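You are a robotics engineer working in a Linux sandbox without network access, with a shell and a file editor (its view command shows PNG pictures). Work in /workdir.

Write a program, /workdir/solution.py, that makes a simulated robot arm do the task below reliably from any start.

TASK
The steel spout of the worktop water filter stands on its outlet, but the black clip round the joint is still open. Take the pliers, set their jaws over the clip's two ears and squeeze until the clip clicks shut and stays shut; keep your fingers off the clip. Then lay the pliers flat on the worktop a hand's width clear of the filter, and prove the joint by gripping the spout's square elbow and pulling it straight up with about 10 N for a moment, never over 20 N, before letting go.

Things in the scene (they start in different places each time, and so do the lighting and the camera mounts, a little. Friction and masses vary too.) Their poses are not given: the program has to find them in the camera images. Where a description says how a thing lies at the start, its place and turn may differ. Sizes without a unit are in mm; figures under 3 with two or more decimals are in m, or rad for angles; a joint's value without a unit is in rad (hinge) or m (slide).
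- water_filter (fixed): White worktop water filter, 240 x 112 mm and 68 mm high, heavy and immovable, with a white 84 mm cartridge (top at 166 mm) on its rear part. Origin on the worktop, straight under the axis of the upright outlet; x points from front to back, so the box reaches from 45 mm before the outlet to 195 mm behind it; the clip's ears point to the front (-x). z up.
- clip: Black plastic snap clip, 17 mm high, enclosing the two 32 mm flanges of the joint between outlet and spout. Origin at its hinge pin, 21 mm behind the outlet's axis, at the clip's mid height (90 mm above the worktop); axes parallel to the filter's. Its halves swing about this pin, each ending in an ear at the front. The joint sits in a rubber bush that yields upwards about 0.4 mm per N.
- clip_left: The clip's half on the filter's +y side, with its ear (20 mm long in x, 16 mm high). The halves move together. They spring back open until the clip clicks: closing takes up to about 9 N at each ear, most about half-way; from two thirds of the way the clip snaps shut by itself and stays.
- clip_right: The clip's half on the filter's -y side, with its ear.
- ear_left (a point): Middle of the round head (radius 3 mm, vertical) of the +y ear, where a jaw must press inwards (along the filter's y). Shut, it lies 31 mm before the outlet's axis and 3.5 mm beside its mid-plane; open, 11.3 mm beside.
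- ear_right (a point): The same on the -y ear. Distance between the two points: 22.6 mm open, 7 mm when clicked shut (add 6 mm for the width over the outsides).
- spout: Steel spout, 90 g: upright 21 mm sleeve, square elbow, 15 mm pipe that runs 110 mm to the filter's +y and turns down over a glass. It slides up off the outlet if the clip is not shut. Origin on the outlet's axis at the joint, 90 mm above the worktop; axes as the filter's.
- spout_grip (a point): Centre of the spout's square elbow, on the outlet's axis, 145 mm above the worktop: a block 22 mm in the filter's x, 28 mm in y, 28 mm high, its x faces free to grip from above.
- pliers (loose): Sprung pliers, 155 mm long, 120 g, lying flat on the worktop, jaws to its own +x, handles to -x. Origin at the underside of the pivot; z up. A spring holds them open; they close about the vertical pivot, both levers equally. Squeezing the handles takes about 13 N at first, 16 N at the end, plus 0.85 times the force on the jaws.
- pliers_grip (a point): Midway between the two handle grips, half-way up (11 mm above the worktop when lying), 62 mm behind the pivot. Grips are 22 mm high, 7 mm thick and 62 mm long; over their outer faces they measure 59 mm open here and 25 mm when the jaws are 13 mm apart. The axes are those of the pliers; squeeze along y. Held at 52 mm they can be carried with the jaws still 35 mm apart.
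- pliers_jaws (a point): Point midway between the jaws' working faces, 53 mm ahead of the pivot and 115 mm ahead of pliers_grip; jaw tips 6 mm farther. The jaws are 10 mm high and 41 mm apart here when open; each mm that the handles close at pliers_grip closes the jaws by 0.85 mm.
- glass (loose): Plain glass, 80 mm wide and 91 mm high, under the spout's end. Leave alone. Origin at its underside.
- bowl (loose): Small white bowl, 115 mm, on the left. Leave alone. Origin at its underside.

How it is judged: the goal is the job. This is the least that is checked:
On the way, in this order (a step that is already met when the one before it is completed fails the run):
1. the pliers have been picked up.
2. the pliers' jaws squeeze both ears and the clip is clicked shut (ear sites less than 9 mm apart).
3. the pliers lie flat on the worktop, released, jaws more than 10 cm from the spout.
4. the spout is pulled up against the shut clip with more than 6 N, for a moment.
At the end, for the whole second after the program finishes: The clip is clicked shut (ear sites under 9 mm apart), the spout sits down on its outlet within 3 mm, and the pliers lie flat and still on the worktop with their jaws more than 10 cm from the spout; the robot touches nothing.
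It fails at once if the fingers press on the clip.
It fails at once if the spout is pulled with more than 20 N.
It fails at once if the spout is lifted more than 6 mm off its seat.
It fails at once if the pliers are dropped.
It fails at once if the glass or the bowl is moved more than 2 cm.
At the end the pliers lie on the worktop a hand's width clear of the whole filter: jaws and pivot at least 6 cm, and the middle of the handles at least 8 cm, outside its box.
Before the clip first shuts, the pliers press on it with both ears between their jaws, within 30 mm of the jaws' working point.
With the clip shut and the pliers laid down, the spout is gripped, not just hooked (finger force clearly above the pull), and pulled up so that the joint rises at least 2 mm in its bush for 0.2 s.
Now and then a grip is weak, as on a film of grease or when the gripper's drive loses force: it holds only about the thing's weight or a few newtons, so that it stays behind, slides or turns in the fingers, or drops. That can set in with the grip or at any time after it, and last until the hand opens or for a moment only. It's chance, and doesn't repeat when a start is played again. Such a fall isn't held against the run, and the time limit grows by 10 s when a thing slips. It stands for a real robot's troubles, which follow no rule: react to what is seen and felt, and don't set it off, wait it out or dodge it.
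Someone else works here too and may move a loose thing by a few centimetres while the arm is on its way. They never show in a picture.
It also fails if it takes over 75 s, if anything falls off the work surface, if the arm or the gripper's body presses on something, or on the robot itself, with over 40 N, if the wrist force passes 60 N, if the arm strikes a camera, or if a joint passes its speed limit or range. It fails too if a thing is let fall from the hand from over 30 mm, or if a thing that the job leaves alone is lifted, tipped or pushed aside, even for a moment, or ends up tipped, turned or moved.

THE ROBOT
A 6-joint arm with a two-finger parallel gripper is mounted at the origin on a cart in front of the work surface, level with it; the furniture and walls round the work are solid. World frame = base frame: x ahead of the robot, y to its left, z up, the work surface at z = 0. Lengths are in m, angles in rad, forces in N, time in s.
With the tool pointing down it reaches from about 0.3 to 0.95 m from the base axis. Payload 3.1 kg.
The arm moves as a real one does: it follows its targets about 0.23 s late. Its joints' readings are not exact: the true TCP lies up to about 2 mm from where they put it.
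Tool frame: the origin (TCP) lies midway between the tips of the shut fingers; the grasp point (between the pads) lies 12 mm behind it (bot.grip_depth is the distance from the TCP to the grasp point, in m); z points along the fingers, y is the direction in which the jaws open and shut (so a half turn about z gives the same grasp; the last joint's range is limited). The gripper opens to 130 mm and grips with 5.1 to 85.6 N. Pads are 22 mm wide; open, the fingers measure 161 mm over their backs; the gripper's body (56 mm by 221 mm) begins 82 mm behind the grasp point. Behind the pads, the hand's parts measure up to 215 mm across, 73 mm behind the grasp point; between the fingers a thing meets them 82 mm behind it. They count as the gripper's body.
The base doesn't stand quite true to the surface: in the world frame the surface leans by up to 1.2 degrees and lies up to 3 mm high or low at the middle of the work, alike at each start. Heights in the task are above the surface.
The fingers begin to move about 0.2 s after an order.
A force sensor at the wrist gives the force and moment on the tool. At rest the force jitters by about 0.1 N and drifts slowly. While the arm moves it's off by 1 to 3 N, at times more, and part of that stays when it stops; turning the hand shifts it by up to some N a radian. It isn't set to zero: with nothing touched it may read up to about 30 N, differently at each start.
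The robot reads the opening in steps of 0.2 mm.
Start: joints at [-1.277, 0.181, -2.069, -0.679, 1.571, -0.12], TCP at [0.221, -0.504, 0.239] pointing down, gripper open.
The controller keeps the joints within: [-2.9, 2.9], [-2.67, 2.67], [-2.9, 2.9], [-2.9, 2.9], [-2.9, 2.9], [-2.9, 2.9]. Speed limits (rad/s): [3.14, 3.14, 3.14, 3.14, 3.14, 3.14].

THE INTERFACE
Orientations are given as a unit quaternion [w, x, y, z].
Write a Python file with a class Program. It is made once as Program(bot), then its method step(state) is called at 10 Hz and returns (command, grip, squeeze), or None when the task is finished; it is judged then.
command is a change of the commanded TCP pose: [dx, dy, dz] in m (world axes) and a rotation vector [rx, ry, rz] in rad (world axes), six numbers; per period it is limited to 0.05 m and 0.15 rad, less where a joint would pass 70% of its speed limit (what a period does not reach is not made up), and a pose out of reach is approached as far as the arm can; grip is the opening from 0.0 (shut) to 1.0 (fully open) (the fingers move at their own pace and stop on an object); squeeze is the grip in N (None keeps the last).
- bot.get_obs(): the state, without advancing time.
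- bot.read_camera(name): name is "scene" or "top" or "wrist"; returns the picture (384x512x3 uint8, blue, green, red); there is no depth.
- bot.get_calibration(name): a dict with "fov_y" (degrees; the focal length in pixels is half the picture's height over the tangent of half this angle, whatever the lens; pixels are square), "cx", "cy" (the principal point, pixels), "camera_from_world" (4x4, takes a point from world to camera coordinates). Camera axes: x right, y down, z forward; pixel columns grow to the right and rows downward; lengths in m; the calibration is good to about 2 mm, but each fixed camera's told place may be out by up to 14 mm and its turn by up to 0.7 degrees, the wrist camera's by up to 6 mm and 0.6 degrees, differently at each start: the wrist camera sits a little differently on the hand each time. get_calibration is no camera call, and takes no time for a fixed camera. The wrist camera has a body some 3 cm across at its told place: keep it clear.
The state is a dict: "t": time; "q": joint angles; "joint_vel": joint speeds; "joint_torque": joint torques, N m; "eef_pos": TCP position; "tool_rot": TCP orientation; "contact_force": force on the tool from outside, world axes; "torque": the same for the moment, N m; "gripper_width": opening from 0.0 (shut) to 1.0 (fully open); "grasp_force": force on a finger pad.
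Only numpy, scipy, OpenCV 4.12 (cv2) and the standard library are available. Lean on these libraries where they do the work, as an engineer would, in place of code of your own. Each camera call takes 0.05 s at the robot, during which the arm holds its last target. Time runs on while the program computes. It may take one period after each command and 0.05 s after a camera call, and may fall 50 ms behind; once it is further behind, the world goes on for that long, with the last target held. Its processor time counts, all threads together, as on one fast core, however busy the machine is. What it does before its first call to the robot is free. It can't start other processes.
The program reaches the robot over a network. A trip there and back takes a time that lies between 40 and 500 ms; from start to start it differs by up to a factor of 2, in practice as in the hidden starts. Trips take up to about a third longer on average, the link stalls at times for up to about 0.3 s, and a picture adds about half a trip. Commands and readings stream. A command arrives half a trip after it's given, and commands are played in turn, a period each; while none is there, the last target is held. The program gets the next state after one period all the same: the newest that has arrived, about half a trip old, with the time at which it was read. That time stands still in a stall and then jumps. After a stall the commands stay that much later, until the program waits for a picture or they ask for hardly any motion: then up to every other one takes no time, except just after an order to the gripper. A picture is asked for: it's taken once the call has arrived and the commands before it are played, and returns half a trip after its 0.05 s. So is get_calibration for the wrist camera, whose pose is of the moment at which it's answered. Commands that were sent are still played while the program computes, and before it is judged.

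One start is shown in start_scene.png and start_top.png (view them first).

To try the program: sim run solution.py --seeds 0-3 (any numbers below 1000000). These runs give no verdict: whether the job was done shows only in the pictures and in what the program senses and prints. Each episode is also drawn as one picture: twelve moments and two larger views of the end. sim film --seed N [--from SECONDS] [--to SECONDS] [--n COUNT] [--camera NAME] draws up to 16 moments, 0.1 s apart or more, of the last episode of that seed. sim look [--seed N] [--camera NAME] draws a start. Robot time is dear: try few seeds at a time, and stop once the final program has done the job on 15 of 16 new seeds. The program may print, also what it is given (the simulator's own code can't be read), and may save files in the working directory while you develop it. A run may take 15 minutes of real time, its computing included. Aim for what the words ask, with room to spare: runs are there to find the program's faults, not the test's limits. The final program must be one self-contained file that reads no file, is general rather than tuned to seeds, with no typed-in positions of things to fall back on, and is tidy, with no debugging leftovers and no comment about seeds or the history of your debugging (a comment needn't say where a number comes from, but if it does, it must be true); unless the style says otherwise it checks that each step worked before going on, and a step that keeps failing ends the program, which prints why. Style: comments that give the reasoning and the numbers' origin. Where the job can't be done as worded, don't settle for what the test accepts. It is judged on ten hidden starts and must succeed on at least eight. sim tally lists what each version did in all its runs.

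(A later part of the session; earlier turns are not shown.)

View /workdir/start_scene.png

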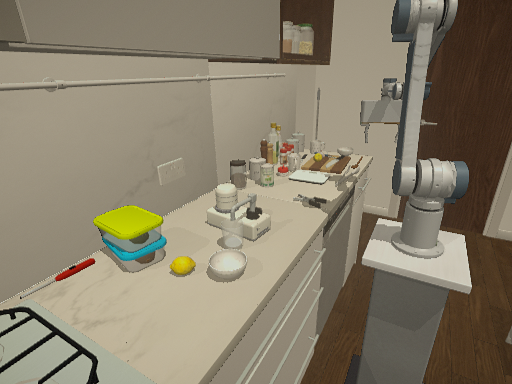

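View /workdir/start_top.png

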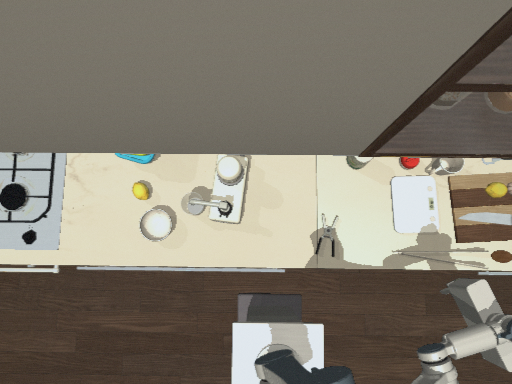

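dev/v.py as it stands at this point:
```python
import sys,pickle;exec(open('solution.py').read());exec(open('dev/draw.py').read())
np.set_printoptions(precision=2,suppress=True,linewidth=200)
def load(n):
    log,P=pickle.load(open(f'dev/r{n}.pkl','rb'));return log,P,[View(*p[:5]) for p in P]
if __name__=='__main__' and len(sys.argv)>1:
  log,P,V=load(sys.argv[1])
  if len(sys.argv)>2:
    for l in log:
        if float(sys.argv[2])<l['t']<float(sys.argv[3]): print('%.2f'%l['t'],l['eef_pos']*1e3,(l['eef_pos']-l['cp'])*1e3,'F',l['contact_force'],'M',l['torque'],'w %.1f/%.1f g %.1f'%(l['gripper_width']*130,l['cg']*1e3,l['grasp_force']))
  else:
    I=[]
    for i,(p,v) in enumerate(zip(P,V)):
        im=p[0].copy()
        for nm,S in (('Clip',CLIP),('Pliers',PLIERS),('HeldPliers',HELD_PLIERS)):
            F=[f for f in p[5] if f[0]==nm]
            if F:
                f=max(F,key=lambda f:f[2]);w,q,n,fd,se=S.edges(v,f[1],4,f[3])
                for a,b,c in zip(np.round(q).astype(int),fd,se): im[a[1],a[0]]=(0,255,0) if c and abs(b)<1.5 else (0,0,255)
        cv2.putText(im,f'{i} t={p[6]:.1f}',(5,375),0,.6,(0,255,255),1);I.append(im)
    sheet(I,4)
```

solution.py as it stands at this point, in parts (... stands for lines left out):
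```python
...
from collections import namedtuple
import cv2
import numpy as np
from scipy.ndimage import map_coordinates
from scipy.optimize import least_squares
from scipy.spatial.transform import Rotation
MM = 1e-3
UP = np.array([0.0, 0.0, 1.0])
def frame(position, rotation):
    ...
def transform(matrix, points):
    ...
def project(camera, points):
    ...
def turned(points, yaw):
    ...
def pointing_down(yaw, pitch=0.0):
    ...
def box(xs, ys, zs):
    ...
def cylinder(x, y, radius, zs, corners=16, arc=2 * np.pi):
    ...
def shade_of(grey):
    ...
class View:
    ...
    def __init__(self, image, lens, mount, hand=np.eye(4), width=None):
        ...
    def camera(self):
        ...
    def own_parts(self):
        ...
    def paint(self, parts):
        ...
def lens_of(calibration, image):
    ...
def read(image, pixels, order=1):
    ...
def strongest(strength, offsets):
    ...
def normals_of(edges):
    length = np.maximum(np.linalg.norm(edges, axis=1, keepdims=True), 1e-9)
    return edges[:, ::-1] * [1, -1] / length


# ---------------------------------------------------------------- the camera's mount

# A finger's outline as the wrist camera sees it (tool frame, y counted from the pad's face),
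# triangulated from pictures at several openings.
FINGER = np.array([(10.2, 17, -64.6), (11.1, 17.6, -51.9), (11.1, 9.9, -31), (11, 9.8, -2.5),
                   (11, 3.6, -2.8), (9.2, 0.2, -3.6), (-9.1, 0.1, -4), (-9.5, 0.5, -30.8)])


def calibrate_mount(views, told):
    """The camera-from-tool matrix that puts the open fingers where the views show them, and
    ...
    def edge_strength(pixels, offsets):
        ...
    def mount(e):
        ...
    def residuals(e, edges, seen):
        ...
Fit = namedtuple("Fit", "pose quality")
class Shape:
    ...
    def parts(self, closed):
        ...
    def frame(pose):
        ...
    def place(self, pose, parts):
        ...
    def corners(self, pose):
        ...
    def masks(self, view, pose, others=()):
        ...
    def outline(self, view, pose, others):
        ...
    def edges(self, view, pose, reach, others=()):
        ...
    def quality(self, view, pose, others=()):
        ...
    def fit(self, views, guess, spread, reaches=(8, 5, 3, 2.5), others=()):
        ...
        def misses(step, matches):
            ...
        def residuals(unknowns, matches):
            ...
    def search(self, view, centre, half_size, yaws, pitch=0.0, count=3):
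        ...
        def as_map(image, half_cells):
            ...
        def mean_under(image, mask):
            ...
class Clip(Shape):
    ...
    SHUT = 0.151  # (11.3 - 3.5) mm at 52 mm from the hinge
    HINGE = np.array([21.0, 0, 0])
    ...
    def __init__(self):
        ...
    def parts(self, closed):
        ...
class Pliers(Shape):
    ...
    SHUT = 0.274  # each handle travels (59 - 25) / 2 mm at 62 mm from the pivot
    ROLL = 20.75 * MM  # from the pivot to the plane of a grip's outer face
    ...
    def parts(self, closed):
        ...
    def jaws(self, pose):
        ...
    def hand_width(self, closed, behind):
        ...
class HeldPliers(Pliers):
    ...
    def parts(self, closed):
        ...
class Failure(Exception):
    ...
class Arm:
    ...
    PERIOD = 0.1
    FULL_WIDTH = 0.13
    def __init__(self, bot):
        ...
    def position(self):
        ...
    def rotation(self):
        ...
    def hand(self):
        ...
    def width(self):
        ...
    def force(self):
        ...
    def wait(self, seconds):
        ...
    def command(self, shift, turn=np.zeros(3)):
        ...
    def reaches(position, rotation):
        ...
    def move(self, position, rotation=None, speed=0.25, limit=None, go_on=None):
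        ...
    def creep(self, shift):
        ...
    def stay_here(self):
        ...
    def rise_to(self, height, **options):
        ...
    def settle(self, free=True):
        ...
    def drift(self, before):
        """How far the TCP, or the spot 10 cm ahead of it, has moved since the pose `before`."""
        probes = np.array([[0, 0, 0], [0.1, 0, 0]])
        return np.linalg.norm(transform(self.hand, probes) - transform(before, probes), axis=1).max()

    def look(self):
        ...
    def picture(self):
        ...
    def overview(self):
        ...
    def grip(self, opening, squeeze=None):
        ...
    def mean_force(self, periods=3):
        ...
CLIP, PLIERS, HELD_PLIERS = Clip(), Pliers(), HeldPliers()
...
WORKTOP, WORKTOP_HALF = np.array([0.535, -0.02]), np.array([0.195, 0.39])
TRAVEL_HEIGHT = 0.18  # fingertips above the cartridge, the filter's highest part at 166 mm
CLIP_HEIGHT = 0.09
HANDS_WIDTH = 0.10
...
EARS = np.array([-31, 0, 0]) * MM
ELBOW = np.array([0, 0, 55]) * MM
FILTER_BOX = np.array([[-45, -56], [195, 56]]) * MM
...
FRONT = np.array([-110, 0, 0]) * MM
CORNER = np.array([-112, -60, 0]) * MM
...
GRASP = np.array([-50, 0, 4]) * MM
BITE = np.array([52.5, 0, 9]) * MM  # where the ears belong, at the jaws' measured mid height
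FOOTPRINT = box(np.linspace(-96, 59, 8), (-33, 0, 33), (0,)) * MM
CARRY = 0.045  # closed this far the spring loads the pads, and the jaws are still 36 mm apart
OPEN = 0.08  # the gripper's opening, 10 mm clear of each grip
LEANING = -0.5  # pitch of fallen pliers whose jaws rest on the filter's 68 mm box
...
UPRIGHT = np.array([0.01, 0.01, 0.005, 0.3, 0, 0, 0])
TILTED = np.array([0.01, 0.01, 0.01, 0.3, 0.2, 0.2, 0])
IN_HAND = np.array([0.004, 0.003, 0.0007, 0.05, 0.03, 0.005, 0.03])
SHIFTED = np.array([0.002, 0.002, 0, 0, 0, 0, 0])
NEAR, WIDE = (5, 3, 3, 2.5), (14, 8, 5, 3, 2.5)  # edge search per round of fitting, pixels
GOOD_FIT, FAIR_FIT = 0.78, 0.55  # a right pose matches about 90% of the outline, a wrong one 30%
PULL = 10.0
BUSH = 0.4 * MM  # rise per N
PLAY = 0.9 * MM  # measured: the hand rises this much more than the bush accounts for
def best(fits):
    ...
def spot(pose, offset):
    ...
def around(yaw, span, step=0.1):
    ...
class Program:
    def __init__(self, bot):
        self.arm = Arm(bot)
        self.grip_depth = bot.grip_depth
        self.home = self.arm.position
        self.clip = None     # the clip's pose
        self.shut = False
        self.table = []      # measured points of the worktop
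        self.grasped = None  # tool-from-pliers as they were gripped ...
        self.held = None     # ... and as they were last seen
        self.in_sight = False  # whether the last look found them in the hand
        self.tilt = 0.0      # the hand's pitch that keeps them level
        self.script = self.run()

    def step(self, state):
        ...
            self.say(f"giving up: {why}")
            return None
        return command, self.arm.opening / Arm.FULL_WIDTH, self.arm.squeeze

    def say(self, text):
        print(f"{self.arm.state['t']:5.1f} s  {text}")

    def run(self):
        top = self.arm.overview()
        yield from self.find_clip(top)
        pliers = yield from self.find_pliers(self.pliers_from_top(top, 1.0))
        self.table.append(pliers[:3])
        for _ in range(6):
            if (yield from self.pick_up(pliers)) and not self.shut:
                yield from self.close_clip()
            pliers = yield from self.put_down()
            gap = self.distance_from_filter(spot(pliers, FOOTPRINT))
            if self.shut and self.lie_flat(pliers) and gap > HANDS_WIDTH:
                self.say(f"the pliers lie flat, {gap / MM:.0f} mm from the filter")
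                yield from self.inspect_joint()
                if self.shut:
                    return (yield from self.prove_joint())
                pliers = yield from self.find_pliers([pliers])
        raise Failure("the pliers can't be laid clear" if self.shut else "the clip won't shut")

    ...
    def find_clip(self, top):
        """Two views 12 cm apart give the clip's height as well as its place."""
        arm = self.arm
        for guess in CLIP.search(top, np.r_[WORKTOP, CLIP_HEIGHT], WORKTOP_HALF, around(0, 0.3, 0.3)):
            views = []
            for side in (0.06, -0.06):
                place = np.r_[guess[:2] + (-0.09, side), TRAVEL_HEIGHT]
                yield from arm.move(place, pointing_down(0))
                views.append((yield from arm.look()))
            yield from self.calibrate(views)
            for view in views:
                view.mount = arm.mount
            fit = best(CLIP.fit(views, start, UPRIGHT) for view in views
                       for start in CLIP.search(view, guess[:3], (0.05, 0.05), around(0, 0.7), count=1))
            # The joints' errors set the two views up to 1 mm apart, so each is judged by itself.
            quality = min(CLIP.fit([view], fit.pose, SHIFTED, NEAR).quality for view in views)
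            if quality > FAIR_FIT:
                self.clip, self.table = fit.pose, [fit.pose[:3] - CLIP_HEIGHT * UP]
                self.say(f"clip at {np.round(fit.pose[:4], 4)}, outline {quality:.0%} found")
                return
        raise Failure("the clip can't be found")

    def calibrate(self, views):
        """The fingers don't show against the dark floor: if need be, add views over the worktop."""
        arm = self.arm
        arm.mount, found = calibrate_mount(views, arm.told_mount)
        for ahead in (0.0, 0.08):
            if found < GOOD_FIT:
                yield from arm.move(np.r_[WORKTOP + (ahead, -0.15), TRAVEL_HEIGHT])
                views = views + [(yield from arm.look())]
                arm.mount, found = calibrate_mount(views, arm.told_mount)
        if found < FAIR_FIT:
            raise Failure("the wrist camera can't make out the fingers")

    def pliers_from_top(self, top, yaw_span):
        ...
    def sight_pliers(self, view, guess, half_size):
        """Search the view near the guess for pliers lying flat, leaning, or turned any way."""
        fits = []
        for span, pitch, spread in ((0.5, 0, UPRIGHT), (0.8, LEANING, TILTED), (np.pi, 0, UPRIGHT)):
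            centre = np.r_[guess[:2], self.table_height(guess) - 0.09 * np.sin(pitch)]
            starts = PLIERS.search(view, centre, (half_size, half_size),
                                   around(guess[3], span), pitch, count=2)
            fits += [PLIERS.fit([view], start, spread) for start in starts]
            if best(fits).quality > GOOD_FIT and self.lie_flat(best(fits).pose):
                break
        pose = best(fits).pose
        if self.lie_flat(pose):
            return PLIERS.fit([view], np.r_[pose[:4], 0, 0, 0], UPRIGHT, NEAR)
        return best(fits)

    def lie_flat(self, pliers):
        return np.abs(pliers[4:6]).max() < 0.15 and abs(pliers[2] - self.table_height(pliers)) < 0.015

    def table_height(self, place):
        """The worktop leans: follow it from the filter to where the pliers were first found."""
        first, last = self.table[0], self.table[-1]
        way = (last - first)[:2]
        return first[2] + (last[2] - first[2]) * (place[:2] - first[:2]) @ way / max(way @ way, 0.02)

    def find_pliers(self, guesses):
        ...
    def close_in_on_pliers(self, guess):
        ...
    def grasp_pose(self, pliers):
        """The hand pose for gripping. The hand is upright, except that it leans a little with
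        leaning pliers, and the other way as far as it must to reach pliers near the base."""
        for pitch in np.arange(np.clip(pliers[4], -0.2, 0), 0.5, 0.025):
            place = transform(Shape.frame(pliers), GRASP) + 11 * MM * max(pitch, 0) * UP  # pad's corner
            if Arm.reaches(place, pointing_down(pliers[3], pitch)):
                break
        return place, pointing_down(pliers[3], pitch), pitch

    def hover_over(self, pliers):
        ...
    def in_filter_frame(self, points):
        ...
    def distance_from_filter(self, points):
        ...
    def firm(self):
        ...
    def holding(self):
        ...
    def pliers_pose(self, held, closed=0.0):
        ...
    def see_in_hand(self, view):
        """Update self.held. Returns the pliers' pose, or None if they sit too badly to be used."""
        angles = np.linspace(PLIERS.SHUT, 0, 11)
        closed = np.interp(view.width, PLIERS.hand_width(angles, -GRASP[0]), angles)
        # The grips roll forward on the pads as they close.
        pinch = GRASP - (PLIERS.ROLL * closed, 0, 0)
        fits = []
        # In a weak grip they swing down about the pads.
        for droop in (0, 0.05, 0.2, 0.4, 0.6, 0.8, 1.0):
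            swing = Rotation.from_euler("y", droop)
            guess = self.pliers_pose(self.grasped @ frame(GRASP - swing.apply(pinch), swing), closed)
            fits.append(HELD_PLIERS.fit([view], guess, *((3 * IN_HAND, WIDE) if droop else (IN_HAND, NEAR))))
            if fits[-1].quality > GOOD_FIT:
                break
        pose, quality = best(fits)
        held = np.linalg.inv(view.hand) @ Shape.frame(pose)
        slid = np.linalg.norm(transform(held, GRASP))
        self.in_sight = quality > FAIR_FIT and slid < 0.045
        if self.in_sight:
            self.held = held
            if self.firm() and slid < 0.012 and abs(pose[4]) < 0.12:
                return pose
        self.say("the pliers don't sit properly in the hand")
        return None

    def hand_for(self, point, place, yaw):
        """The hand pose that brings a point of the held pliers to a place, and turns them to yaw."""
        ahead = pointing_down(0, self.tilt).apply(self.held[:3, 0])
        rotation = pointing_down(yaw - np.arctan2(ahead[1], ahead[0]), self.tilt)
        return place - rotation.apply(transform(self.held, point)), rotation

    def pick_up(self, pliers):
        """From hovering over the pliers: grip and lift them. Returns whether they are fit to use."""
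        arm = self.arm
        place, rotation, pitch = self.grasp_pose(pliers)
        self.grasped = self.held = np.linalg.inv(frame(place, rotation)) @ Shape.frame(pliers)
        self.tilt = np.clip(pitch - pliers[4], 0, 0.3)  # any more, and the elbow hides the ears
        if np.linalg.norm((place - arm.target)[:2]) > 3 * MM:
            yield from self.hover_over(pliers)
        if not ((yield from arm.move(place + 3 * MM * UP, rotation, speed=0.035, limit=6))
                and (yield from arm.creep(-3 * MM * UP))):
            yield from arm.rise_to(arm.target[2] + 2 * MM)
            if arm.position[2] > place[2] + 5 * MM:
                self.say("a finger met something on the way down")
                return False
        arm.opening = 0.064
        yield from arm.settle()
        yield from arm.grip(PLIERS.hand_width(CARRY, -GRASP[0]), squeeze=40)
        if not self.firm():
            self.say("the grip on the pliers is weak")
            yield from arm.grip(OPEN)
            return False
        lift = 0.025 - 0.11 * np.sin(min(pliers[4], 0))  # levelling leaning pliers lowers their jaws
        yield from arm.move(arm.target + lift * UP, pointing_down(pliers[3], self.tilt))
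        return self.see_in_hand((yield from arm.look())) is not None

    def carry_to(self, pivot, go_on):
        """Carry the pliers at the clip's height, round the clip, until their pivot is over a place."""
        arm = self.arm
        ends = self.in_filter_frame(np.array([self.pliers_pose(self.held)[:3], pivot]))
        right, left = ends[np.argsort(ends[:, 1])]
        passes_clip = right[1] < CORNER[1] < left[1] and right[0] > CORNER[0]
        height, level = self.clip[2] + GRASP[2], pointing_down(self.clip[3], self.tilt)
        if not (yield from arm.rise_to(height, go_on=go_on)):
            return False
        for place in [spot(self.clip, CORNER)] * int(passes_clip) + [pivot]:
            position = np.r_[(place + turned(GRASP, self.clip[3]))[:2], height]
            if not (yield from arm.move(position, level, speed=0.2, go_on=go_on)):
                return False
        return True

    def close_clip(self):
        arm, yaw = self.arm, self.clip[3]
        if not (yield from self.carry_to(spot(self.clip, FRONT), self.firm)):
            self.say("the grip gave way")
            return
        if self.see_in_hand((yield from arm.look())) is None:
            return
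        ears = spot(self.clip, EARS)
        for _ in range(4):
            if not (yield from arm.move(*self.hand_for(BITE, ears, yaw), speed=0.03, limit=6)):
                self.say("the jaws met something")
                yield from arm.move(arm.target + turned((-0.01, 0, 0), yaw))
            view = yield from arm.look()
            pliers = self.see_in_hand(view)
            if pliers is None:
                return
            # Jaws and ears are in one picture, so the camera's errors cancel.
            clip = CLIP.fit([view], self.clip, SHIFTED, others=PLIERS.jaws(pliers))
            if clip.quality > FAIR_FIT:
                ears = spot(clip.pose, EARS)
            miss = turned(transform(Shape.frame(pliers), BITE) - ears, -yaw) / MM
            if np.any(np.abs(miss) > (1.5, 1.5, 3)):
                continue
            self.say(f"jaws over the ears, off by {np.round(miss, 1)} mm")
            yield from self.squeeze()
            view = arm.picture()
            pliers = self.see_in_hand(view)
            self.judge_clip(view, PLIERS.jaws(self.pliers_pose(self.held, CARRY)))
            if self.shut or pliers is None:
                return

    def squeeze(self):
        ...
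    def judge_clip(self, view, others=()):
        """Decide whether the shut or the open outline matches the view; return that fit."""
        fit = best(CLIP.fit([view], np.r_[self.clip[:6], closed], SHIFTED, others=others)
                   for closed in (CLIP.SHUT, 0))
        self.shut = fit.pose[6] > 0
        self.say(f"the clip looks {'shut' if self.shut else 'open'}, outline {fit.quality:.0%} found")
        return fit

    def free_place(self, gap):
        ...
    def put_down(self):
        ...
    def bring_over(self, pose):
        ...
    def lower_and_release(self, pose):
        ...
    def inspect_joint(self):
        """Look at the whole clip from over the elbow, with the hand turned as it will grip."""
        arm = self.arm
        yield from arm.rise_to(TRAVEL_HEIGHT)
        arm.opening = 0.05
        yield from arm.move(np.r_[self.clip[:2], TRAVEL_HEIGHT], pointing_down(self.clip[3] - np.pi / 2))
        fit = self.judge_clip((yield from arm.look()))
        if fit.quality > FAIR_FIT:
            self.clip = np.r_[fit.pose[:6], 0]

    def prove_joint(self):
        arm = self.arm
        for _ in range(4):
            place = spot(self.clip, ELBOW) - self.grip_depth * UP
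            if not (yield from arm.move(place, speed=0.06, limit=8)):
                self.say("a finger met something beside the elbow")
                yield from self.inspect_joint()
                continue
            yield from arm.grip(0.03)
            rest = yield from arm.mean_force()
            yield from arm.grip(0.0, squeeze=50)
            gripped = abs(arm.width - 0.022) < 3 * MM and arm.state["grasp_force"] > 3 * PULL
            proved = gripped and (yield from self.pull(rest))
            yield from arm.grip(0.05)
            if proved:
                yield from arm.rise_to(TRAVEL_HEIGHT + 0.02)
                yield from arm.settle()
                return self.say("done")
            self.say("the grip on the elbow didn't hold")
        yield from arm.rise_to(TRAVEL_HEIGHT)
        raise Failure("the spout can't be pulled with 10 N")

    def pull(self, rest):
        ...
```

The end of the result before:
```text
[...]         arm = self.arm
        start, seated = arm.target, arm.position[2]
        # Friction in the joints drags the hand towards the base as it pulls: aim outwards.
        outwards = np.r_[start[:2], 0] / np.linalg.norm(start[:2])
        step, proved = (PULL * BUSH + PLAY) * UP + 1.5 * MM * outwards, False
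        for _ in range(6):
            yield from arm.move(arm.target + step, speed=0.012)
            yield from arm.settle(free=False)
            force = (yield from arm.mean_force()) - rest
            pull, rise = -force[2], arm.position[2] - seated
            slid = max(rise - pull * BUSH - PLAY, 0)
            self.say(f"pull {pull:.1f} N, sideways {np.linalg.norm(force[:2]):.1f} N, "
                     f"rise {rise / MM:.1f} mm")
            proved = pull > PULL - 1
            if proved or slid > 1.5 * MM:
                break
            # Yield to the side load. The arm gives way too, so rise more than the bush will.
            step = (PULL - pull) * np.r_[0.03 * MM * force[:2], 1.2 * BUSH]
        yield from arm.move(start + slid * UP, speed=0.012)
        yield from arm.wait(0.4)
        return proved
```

```bash
cd /workdir; python3 - <<'E'
exec(open('dev/ed.py').read())
rep("# triangulated from pictures at several openings.","# triangulated from pictures at several openings; its height was set by touching the worktop.")
span("        self.clip = None ","        self.script =",'''        self.clip = None       # the clip's pose
        self.shut = False
        self.table = []        # measured points of the worktop
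        self.grasped = None    # tool-from-pliers as they were gripped ...
        self.held = None       # ... and as they were last seen
        self.in_sight = False  # whether the last look found them in the hand
        self.tilt = 0.0        # the hand's pitch that keeps them level
''')
rep("        return np.linalg.norm(transform(self.hand, probes) - transform(before, probes), axis=1).max()","        return np.linalg.norm(transform(self.hand - before, probes), axis=1).max()")
rep("        for guess in CLIP.search(top, np.r_[WORKTOP, CLIP_HEIGHT], WORKTOP_HALF, around(0, 0.3, 0.3)):","        guesses = CLIP.search(top, np.r_[WORKTOP, CLIP_HEIGHT], WORKTOP_HALF, around(0, 0.3, 0.3))\n        for guess in guesses:")
span("            fit = best(CLIP.fit(views, start","            # The joints' errors",'''            starts = [CLIP.search(v, guess[:3], (0.05, 0.05), around(0, 0.7))[0] for v in views]
            fit = best(CLIP.fit(views, start, UPRIGHT) for start in starts)
''')
rep("        for span, pitch, spread in ((0.5, 0, UPRIGHT), (0.8, LEANING, TILTED), (np.pi, 0, UPRIGHT)):","        for span, pitch in ((0.5, 0), (0.8, LEANING), (np.pi, 0)):")
rep("PLIERS.fit([view], start, spread) for","PLIERS.fit([view], start, TILTED if pitch else UPRIGHT) for")
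rep("        return np.abs(pliers[4:6]).max() < 0.15 and abs(pliers[2] - self.table_height(pliers)) < 0.015","        height = pliers[2] - self.table_height(pliers)\n        return np.abs(pliers[4:6]).max() < 0.15 and abs(height) < 0.015")
rep("        return first[2] + (last[2] - first[2]) * (place[:2] - first[:2]) @ way / max(way @ way, 0.02)","        share = (place[:2] - first[:2]) @ way / max(way @ way, 0.02)\n        return first[2] + share * (last[2] - first[2])")
rep("            place = transform(Shape.frame(pliers), GRASP) + 11 * MM * max(pitch, 0) * UP  # pad's corner","            corner_drop = 11 * MM * max(pitch, 0)  # of the 22 mm wide fingertips\n            place = transform(Shape.frame(pliers), GRASP) + corner_drop * UP")
span("            guess = self.pliers_pose(self.grasped @ frame","            if fits[-1].quality > GOOD_FIT:",'''            held = self.grasped @ frame(GRASP - swing.apply(pinch), swing)
            spread, reaches = (3 * IN_HAND, WIDE) if droop else (IN_HAND, NEAR)
            fits.append(HELD_PLIERS.fit([view], self.pliers_pose(held, closed), spread, reaches))
''')
rep('"""The hand pose that brings a point of the held pliers to a place, and turns them to yaw."""','"""The hand pose that puts a point of the held pliers at a place, turned to yaw."""')
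rep("  # levelling leaning pliers lowers their jaws","  # levelling them may lower the jaws")
rep('"""Carry the pliers at the clip\'s height, round the clip, until their pivot is over a place."""','"""Carry the pliers round the clip, at its height, until their pivot is over a place."""')
rep('"""From hovering over the pliers: grip and lift them. Returns whether they are fit to use."""','"""From hovering over the pliers, grip and lift them. Returns whether they sit well."""')
rep("The fingers don't show against the dark floor: if need be, add views over the worktop.","The fingers don't show against the dark floor; then add views over the worktop.")
rep("        yield from arm.move(np.r_[self.clip[:2], TRAVEL_HEIGHT], pointing_down(self.clip[3] - np.pi / 2))","        across = pointing_down(self.clip[3] - np.pi / 2)  # the camera on the side without the pipe\n        yield from arm.move(np.r_[self.clip[:2], TRAVEL_HEIGHT], across)")
rep("""        self.say(f"the clip looks {'shut' if self.shut else 'open'}, outline {fit.quality:.0%} found")""","""        self.say(f"clip {'shut' if self.shut else 'open'}, outline {fit.quality:.0%} found")""")
rep("    def close_clip(self):\n",'    def close_clip(self):\n        """Set the jaws over the ears and squeeze. Leaves off if the pliers slip."""\n')
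rep("    def prove_joint(self):\n",'    def prove_joint(self):\n        """Grip the 22 mm elbow with five times the pull, pull, and let go."""\n')
rep("            if np.any(np.abs(miss) > (1.5, 1.5, 3)):","            # There are 4 mm to spare beside each ear, and the ears are 6 mm higher than the jaws.\n            if np.any(np.abs(miss) > (1.5, 1.5, 3)):")
rep("    def run(self):\n",'    def run(self):\n        """Whatever goes wrong with the pliers, they are put down or found, and taken up anew."""\n')
save()
E
sed -i 's/ears are 6 mm higher than/ears are 6 mm taller than/' solution.py; awk 'length>100{print FNR": "$0}' solution.py; python3 -m pyflakes solution.py 2>&1 | head
dev/inj 7 "[('squeeze',0.1,64,.7)]"; dev/inj 103 "[('pick_up',2.6,'weak',99),('close_clip',1.5,57.7,.25)]"
```

```text
seed 7: stopped at 75.00 s: out of time (75.0 s, 1.52 s of it while the program computed)
  peaks (forces smoothed over 0.04 s; joint_speed as a share of its limit): {'wrist_N': 24.78, 'joint_speed': 0.67}
  printed:
      5.8 s  clip at [ 0.5872 -0.0595  0.0894  0.0034], outline 97% found
      9.9 s  pliers at [ 0.5708 -0.2453 -0.0021 -0.4521  0.    ], outline 96% found
     19.2 s  jaws over the ears, off by [-0.7  0.  -1.9] mm
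    INJECT ['squeeze', 0.1, 64, 0.7, 19.200000000000003, 1] 19.35
     23.0 s  the pliers don't sit properly in the hand
     23.0 s  clip open, outline 89% found
     23.0 s  the pliers are not in the hand
     27.8 s  pliers at [ 0.4946 -0.0479  0.0367 -0.0094 -0.409 ], outline 95% found
     34.7 s  the pliers don't sit properly in the hand
     37.0 s  the pliers don't sit properly in the hand
     52.0 s  jaws over the ears, off by [-0.7 -0.  -1.9] mm
     55.8 s  clip shut, outline 65% found
     64.4 s  the pliers lie flat, 122 mm from the filter
     68.2 s  clip shut, outline 99% found
     72.5 s  pull 7.5 N, sideways 4.8 N, rise 3.9 mm
    saved 0076 [  81.4623    4.2385 -177.6839] [  82.6957    3.7058 -178.4968] q3min -2.72
     73.8 s  pull 10.9 N, sideways 5.3 N, rise 5.3 mm
seed 7 drawn, picture: /workdir/pics/film_22_7.png
1 run
seed 103: ran (54.32 s, 0.65 s of it while the program computed)
  peaks (forces smoothed over 0.04 s; joint_speed as a share of its limit): {'wrist_N': 14.29, 'joint_speed': 0.51}; upsets: ['pliers was moved 18 mm at 6.3 s']
  printed:
      7.6 s  clip at [ 0.4803 -0.0856  0.0892  0.1933], outline 100% found
     12.4 s  pliers at [ 0.4862 -0.3107 -0.0028 -0.1844  0.    ], outline 96% found
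    INJECT ['pick_up', 2.6, 'weak', 99, 14.8667, 1] 14.9
     15.4 s  the grip on the pliers is weak
     16.2 s  the pliers are not in the hand
    INJECT ['close_clip', 1.5, 57.7, 0.25, 23.7, 1] 23.725
     27.5 s  jaws over the ears, off by [-1.1  0.  -2.1] mm
     31.2 s  clip shut, outline 87% found
     40.1 s  the pliers lie flat, 121 mm from the filter
     44.1 s  clip shut, outline 99% found
     48.5 s  pull 8.0 N, sideways 5.0 N, rise 4.0 mm
     49.8 s  pull 10.7 N, sideways 5.2 N, rise 5.1 mm
     52.9 s  done
    saved 9135 [  83.8709   -0.4291 -179.2049] [  82.7187    3.6932 -178.5204] q3min -2.83
seed 103 drawn, picture: /workdir/pics/film_23_103.png
1 run
```

```bash
cd /workdir; python3 dev/v.py 0076; python3 - <<'E'
exec(open('dev/v.py').read());np.set_printoptions(precision=3)
log,P,V=load('0076')
for i in (10,11,12,13):
    for f in P[i][5]: print(i,f[:3],transform(np.linalg.inv(V[i].hand)@Shape.frame(f[1]),GRASP)*1e3)
E
python3 dev/v.py 0076 30.5 35 | awk 'NR%2'
```

View /workdir/pics/m.png

```text
10 ('Pliers', array([ 0.488, -0.048,  0.023, -0.001,  0.   ,  0.   ,  0.   ]), np.float64(0.6862745098039216)) [-13.55   -1.027  20.323]
10 ('Pliers', array([ 0.501, -0.083,  0.021,  0.252,  0.   ,  0.   ,  0.   ]), np.float64(0.33962264150943394)) [ 0.824 46.924 26.069]
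10 ('Pliers', array([ 0.495, -0.048,  0.037, -0.009, -0.409,  0.017,  0.   ]), np.float64(0.9455782312925171)) [-5.763 -1.336 28.906]
10 ('Pliers', array([ 0.493, -0.083,  0.054,  0.306, -0.483, -0.136,  0.   ]), np.float64(0.381294964028777)) [-1.174 47.264 16.082]
10 ('Pliers', array([ 0.498, -0.048,  0.008, -0.012,  0.   ,  0.   ,  0.   ]), np.float64(0.577922077922078)) [-6.623 -1.295 37.429]
10 ('Pliers', array([ 0.501, -0.083,  0.02 ,  0.252,  0.   ,  0.   ,  0.   ]), np.float64(0.3522012578616352)) [ 0.629 46.966 26.427]
11 ('HeldPliers', array([ 0.488, -0.048,  0.066, -0.009,  0.065,  0.016,  0.032]), np.float64(0.905511811023622)) [ 0.304 -0.144 -0.772]
12 ('HeldPliers', array([ 0.488, -0.059,  0.097,  0.011,  0.155,  0.015,  0.047]), np.float64(0.7333333333333333)) [ 0.296  0.082 -9.45 ]
12 ('HeldPliers', array([ 0.488, -0.059,  0.098,  0.011,  0.166,  0.019,  0.048]), np.float64(0.7033898305084746)) [  0.204   0.113 -10.766]
12 ('HeldPliers', array([ 0.482, -0.059,  0.086,  0.012,  0.193,  0.014,  0.03 ]), np.float64(0.912)) [-3.071 -0.183  0.478]
13 ('HeldPliers', array([ 0.452, -0.169,  0.079,  0.009,  0.215,  0.015,  0.03 ]), np.float64(0.9032258064516129)) [-3.161 -0.173  0.661]
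30.59 [445.96 -47.3   20.33] [-1.15  0.22 -0.14] F [-1.12 -4.56  2.35] M [-0.14  0.57 -0.07] w 54.1/52.9 g 16.8
30.79 [445.74 -47.29  20.3 ] [-1.36  0.24 -3.57] F [-1.52 -4.58  2.69] M [-0.14  0.61 -0.08] w 53.3/52.9 g 17.0
30.99 [445.68 -47.3   20.28] [ -1.43   0.23 -26.91] F [-1.31 -4.47  2.23] M [-0.12  0.51 -0.05] w 53.3/52.9 g 16.6
31.19 [443.88 -47.81  24.76] [ -3.22  -0.28 -51.51] F [-5.79 -4.46 -2.61] M [-0.01  1.51  0.01] w 53.3/52.9 g 16.0
31.39 [440.4  -47.87  37.06] [ -6.7   -0.34 -52.15] F [-18.2   -3.42  -3.27] M [0.01 3.85 0.07] w 53.5/52.9 g 20.0
31.59 [437.51 -47.81  55.3 ] [ -9.6   -0.28 -33.91] F [-23.63  -4.61  -1.64] M [-0.18  5.06  0.08] w 53.5/52.9 g 21.4
31.79 [437.51 -47.95  68.07] [ -9.6   -0.42 -21.14] F [-19.28  -5.87  -0.58] M [-0.32  4.04  0.06] w 53.5/52.9 g 20.1
31.98 [438.08 -47.94  71.43] [ -9.03  -0.41 -17.78] F [-17.68  -4.82   0.46] M [-0.22  3.74  0.1 ] w 53.5/52.9 g 19.6
32.19 [438.26 -48.09  72.13] [ -8.84  -0.57 -17.08] F [-16.95  -5.     0.77] M [-0.31  3.59  0.04] w 53.5/52.9 g 19.3
32.39 [438.27 -48.09  72.23] [ -8.84  -0.56 -16.98] F [-16.8   -5.04   0.76] M [-0.31  3.58  0.04] w 53.5/52.9 g 19.3
32.59 [438.27 -48.1   72.25] [ 0.    0.   -3.09] F [-16.86  -5.02   0.71] M [-0.31  3.57  0.04] w 53.5/52.9 g 19.3
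32.93 [438.28 -48.09  72.58] [  0.01   0.   -17.71] F [-16.31  -4.91   0.37] M [-0.3   3.46  0.04] w 53.5/52.9 g 19.2
33.13 [440.73 -48.43  80.27] [  4.08   1.42 -13.11] F [-9.35 -4.8   0.45] M [-0.17  1.87  0.  ] w 53.3/52.9 g 17.3
33.33 [445.32 -48.14  92.72] [16.5  10.16 -0.66] F [ 1.47 -4.96 -0.6 ] M [-0.16 -0.29 -0.03] w 53.3/52.9 g 14.5
33.53 [444.25 -49.92  97.79] [17.05 10.13  4.42] F [ 1.69 -4.17 -0.74] M [-0.09 -0.28 -0.04] w 53.3/52.9 g 14.5
33.73 [439.29 -56.64  98.93] [12.1   3.41  5.55] F [ 0.94 -4.59 -0.6 ] M [-0.11 -0.28 -0.04] w 53.3/52.9 g 14.5
33.93 [437.61 -59.1   99.23] [10.41  0.96  5.85] F [ 1.09 -4.42 -0.67] M [-0.09 -0.3  -0.04] w 53.3/52.9 g 14.5
34.12 [437.31 -59.63  99.31] [10.11  0.42  5.93] F [ 1.04 -4.31 -0.32] M [-0.09 -0.3  -0.03] w 53.3/52.9 g 14.5
34.33 [437.26 -59.74  99.34] [10.06  0.31  5.96] F [ 0.97 -4.28 -0.5 ] M [-0.08 -0.3  -0.03] w 53.3/52.9 g 14.5
34.53 [437.25 -59.76  99.34] [2.51 0.01 0.  ] F [ 1.05 -4.33 -0.61] M [-0.08 -0.3  -0.04] w 53.3/52.9 g 14.5
34.97 [437.3  -59.84  99.5 ] [10.1  -0.04  0.16] F [ 1.02 -4.27 -0.56] M [-0.09 -0.29 -0.03] w 53.3/52.9 g 14.5
```

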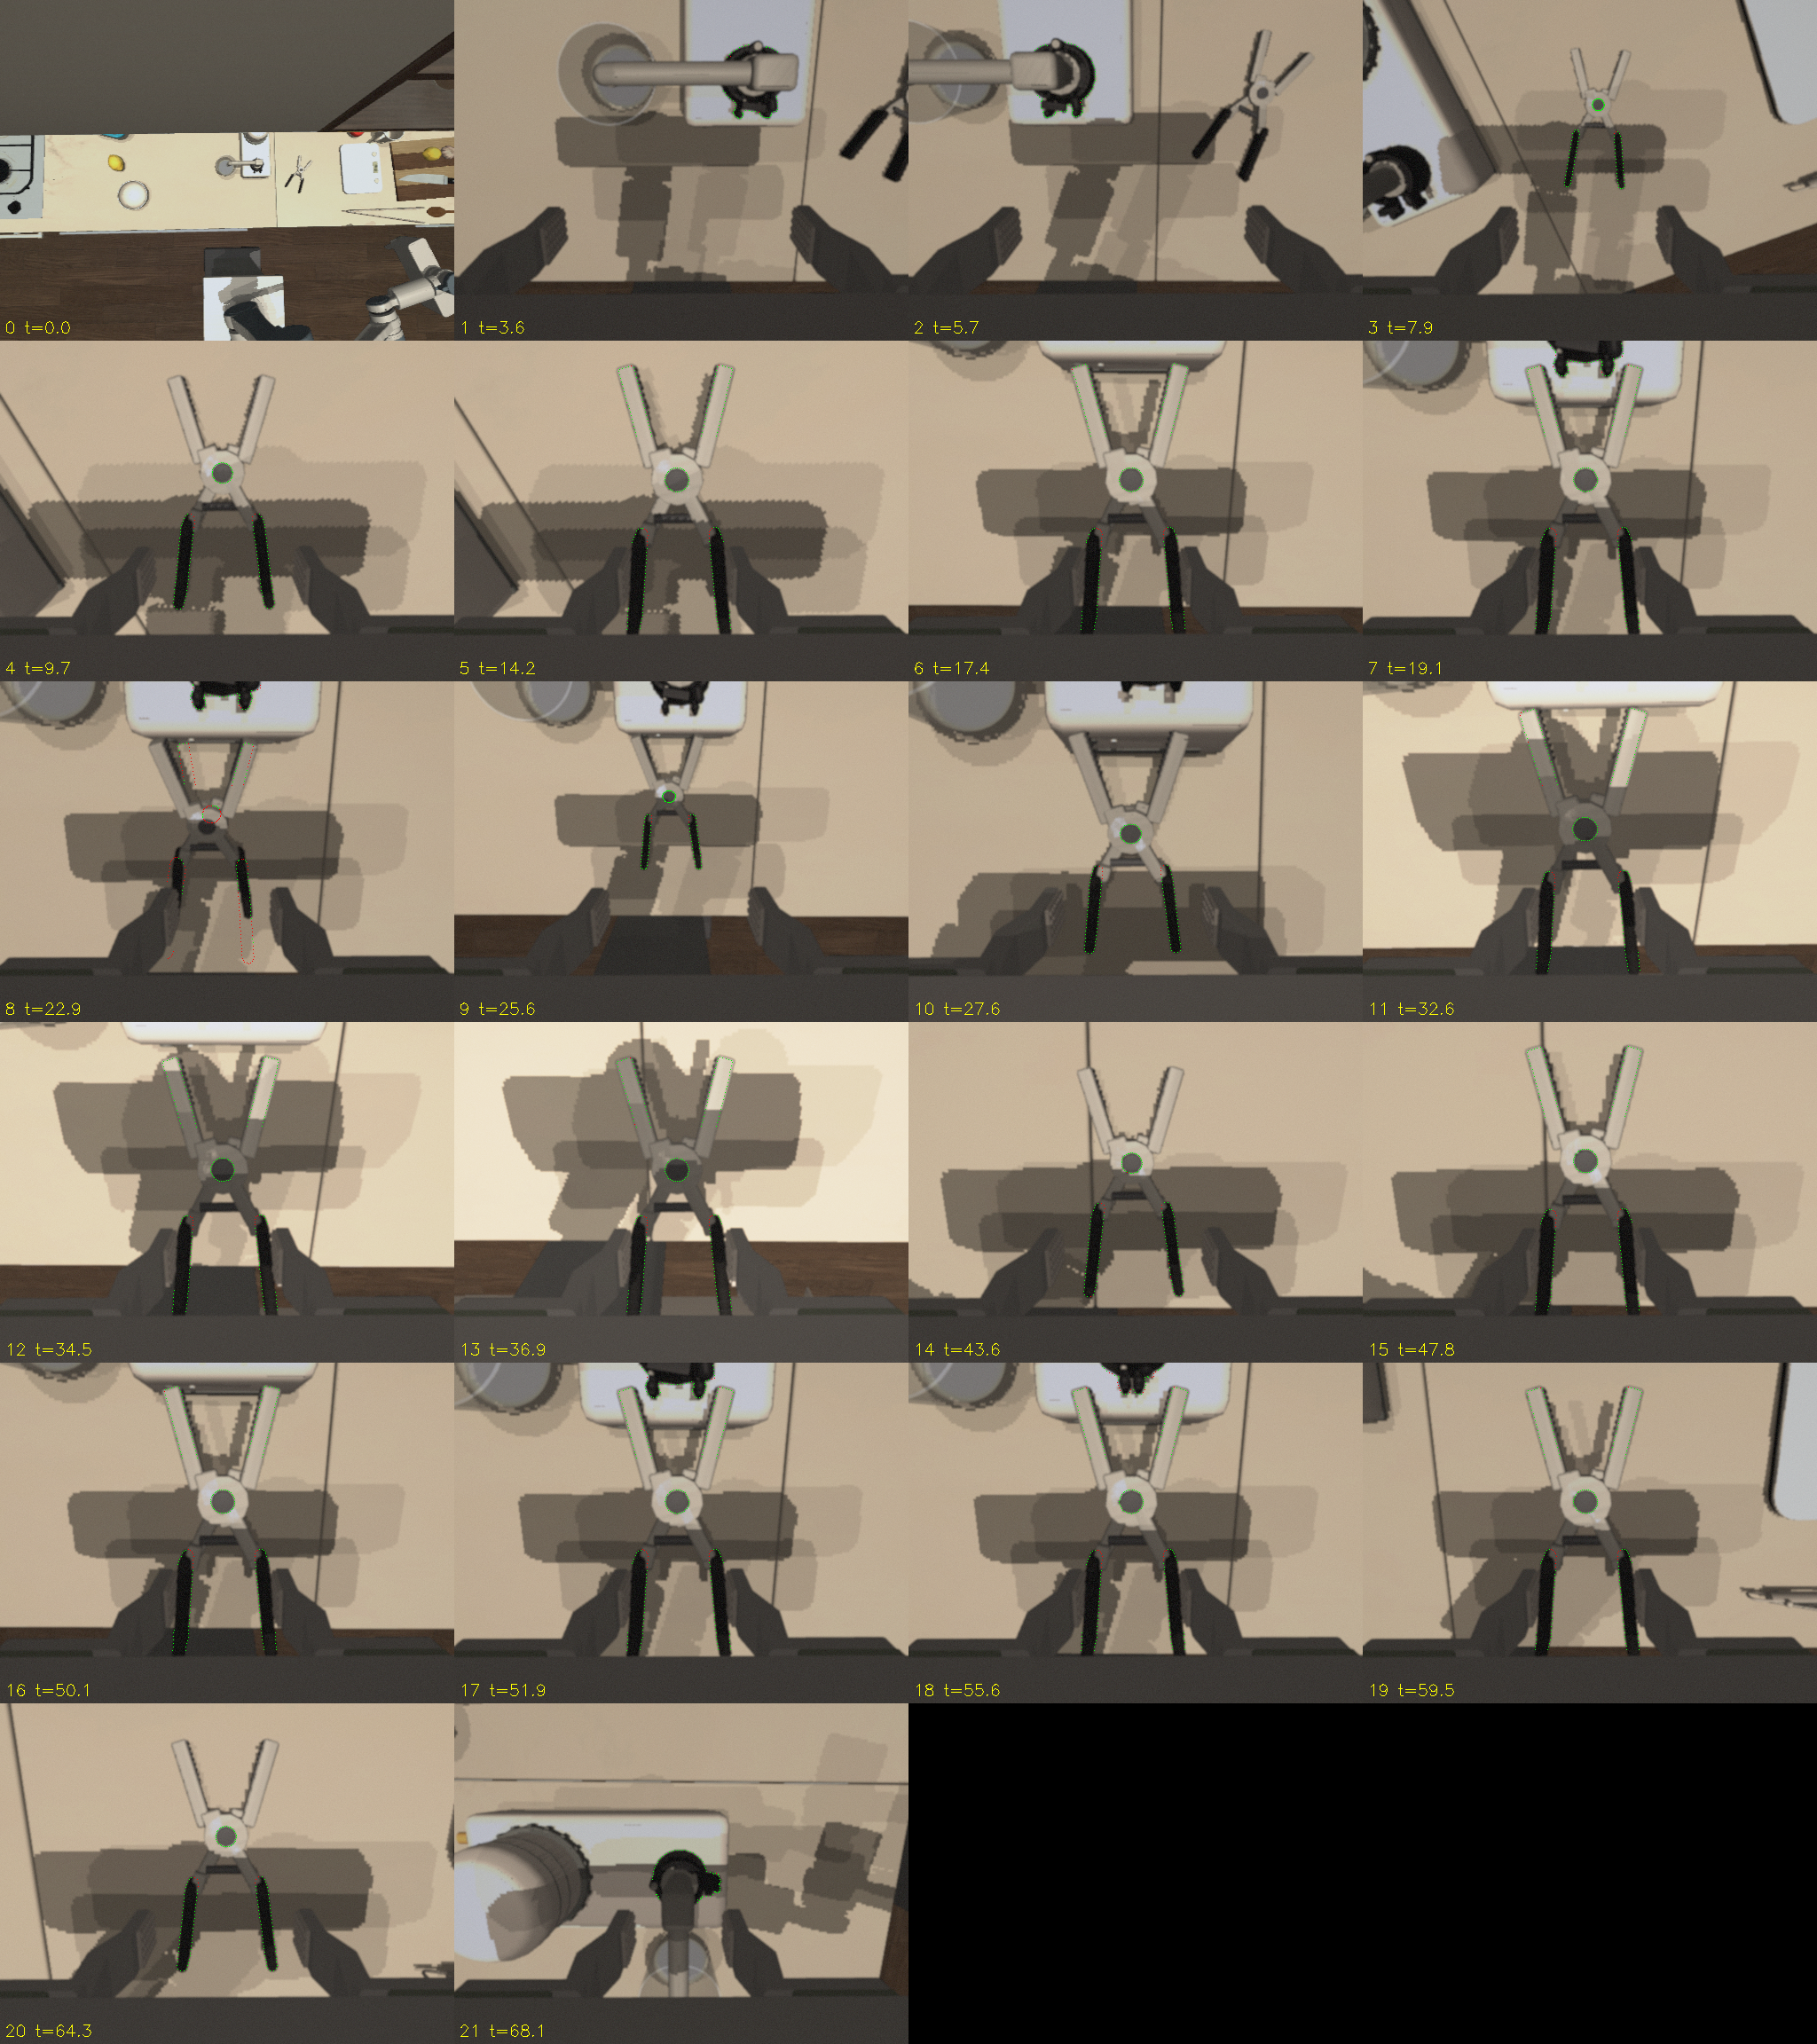

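```bash
cd /workdir; python3 - <<'E'
exec(open('dev/ed.py').read())
span("        lift = 0.025 -","        return self.see_in_hand((yield from arm.look())) is not None",'''        # Levelling leaning pliers swings their jaws down and forward, towards the filter.
        lean = -np.sin(min(pliers[4], 0))
        lift = turned((-0.06 * lean, 0, 0.025 + 0.11 * lean), pliers[3])
        yield from arm.move(arm.target + lift, pointing_down(pliers[3], self.tilt))
''')
rep("            if fits[-1].quality > GOOD_FIT:\n","            if fits[-1].quality > 0.86:  # stricter: a slightly wrong droop still matches 70%\n")
save()
E
dev/inj 7 "[('squeeze',0.1,64,.7)]"
```

```text
seed 7: ran (62.31 s, 1.34 s of it while the program computed)
  peaks (forces smoothed over 0.04 s; joint_speed as a share of its limit): {'wrist_N': 12.34, 'joint_speed': 0.66}
  printed:
      5.8 s  clip at [ 0.5872 -0.0595  0.0894  0.0034], outline 97% found
     10.0 s  pliers at [ 0.5708 -0.2453 -0.002  -0.4515  0.    ], outline 94% found
     19.1 s  jaws over the ears, off by [-0.7  0.  -2. ] mm
    INJECT ['squeeze', 0.1, 64, 0.7, 19.1083, 1] 19.25
     22.9 s  the pliers don't sit properly in the hand
     22.9 s  clip open, outline 95% found
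     22.9 s  the pliers are not in the hand
     27.8 s  pliers at [ 0.4945 -0.0472  0.0364 -0.0087 -0.4053], outline 93% found
     35.9 s  jaws over the ears, off by [-1.   0.1 -0.5] mm
     39.6 s  clip shut, outline 76% found
     48.4 s  the pliers lie flat, 122 mm from the filter
     52.2 s  clip shut, outline 96% found
     56.6 s  pull 8.0 N, sideways 4.9 N, rise 3.9 mm
     58.0 s  pull 10.4 N, sideways 4.8 N, rise 4.9 mm
     60.9 s  done
    saved 0076 [  81.4623    4.2385 -177.6839] [  82.6957    3.7058 -178.4968] q3min -2.72
seed 7 drawn, picture: /workdir/pics/film_24_7.png
1 run
```

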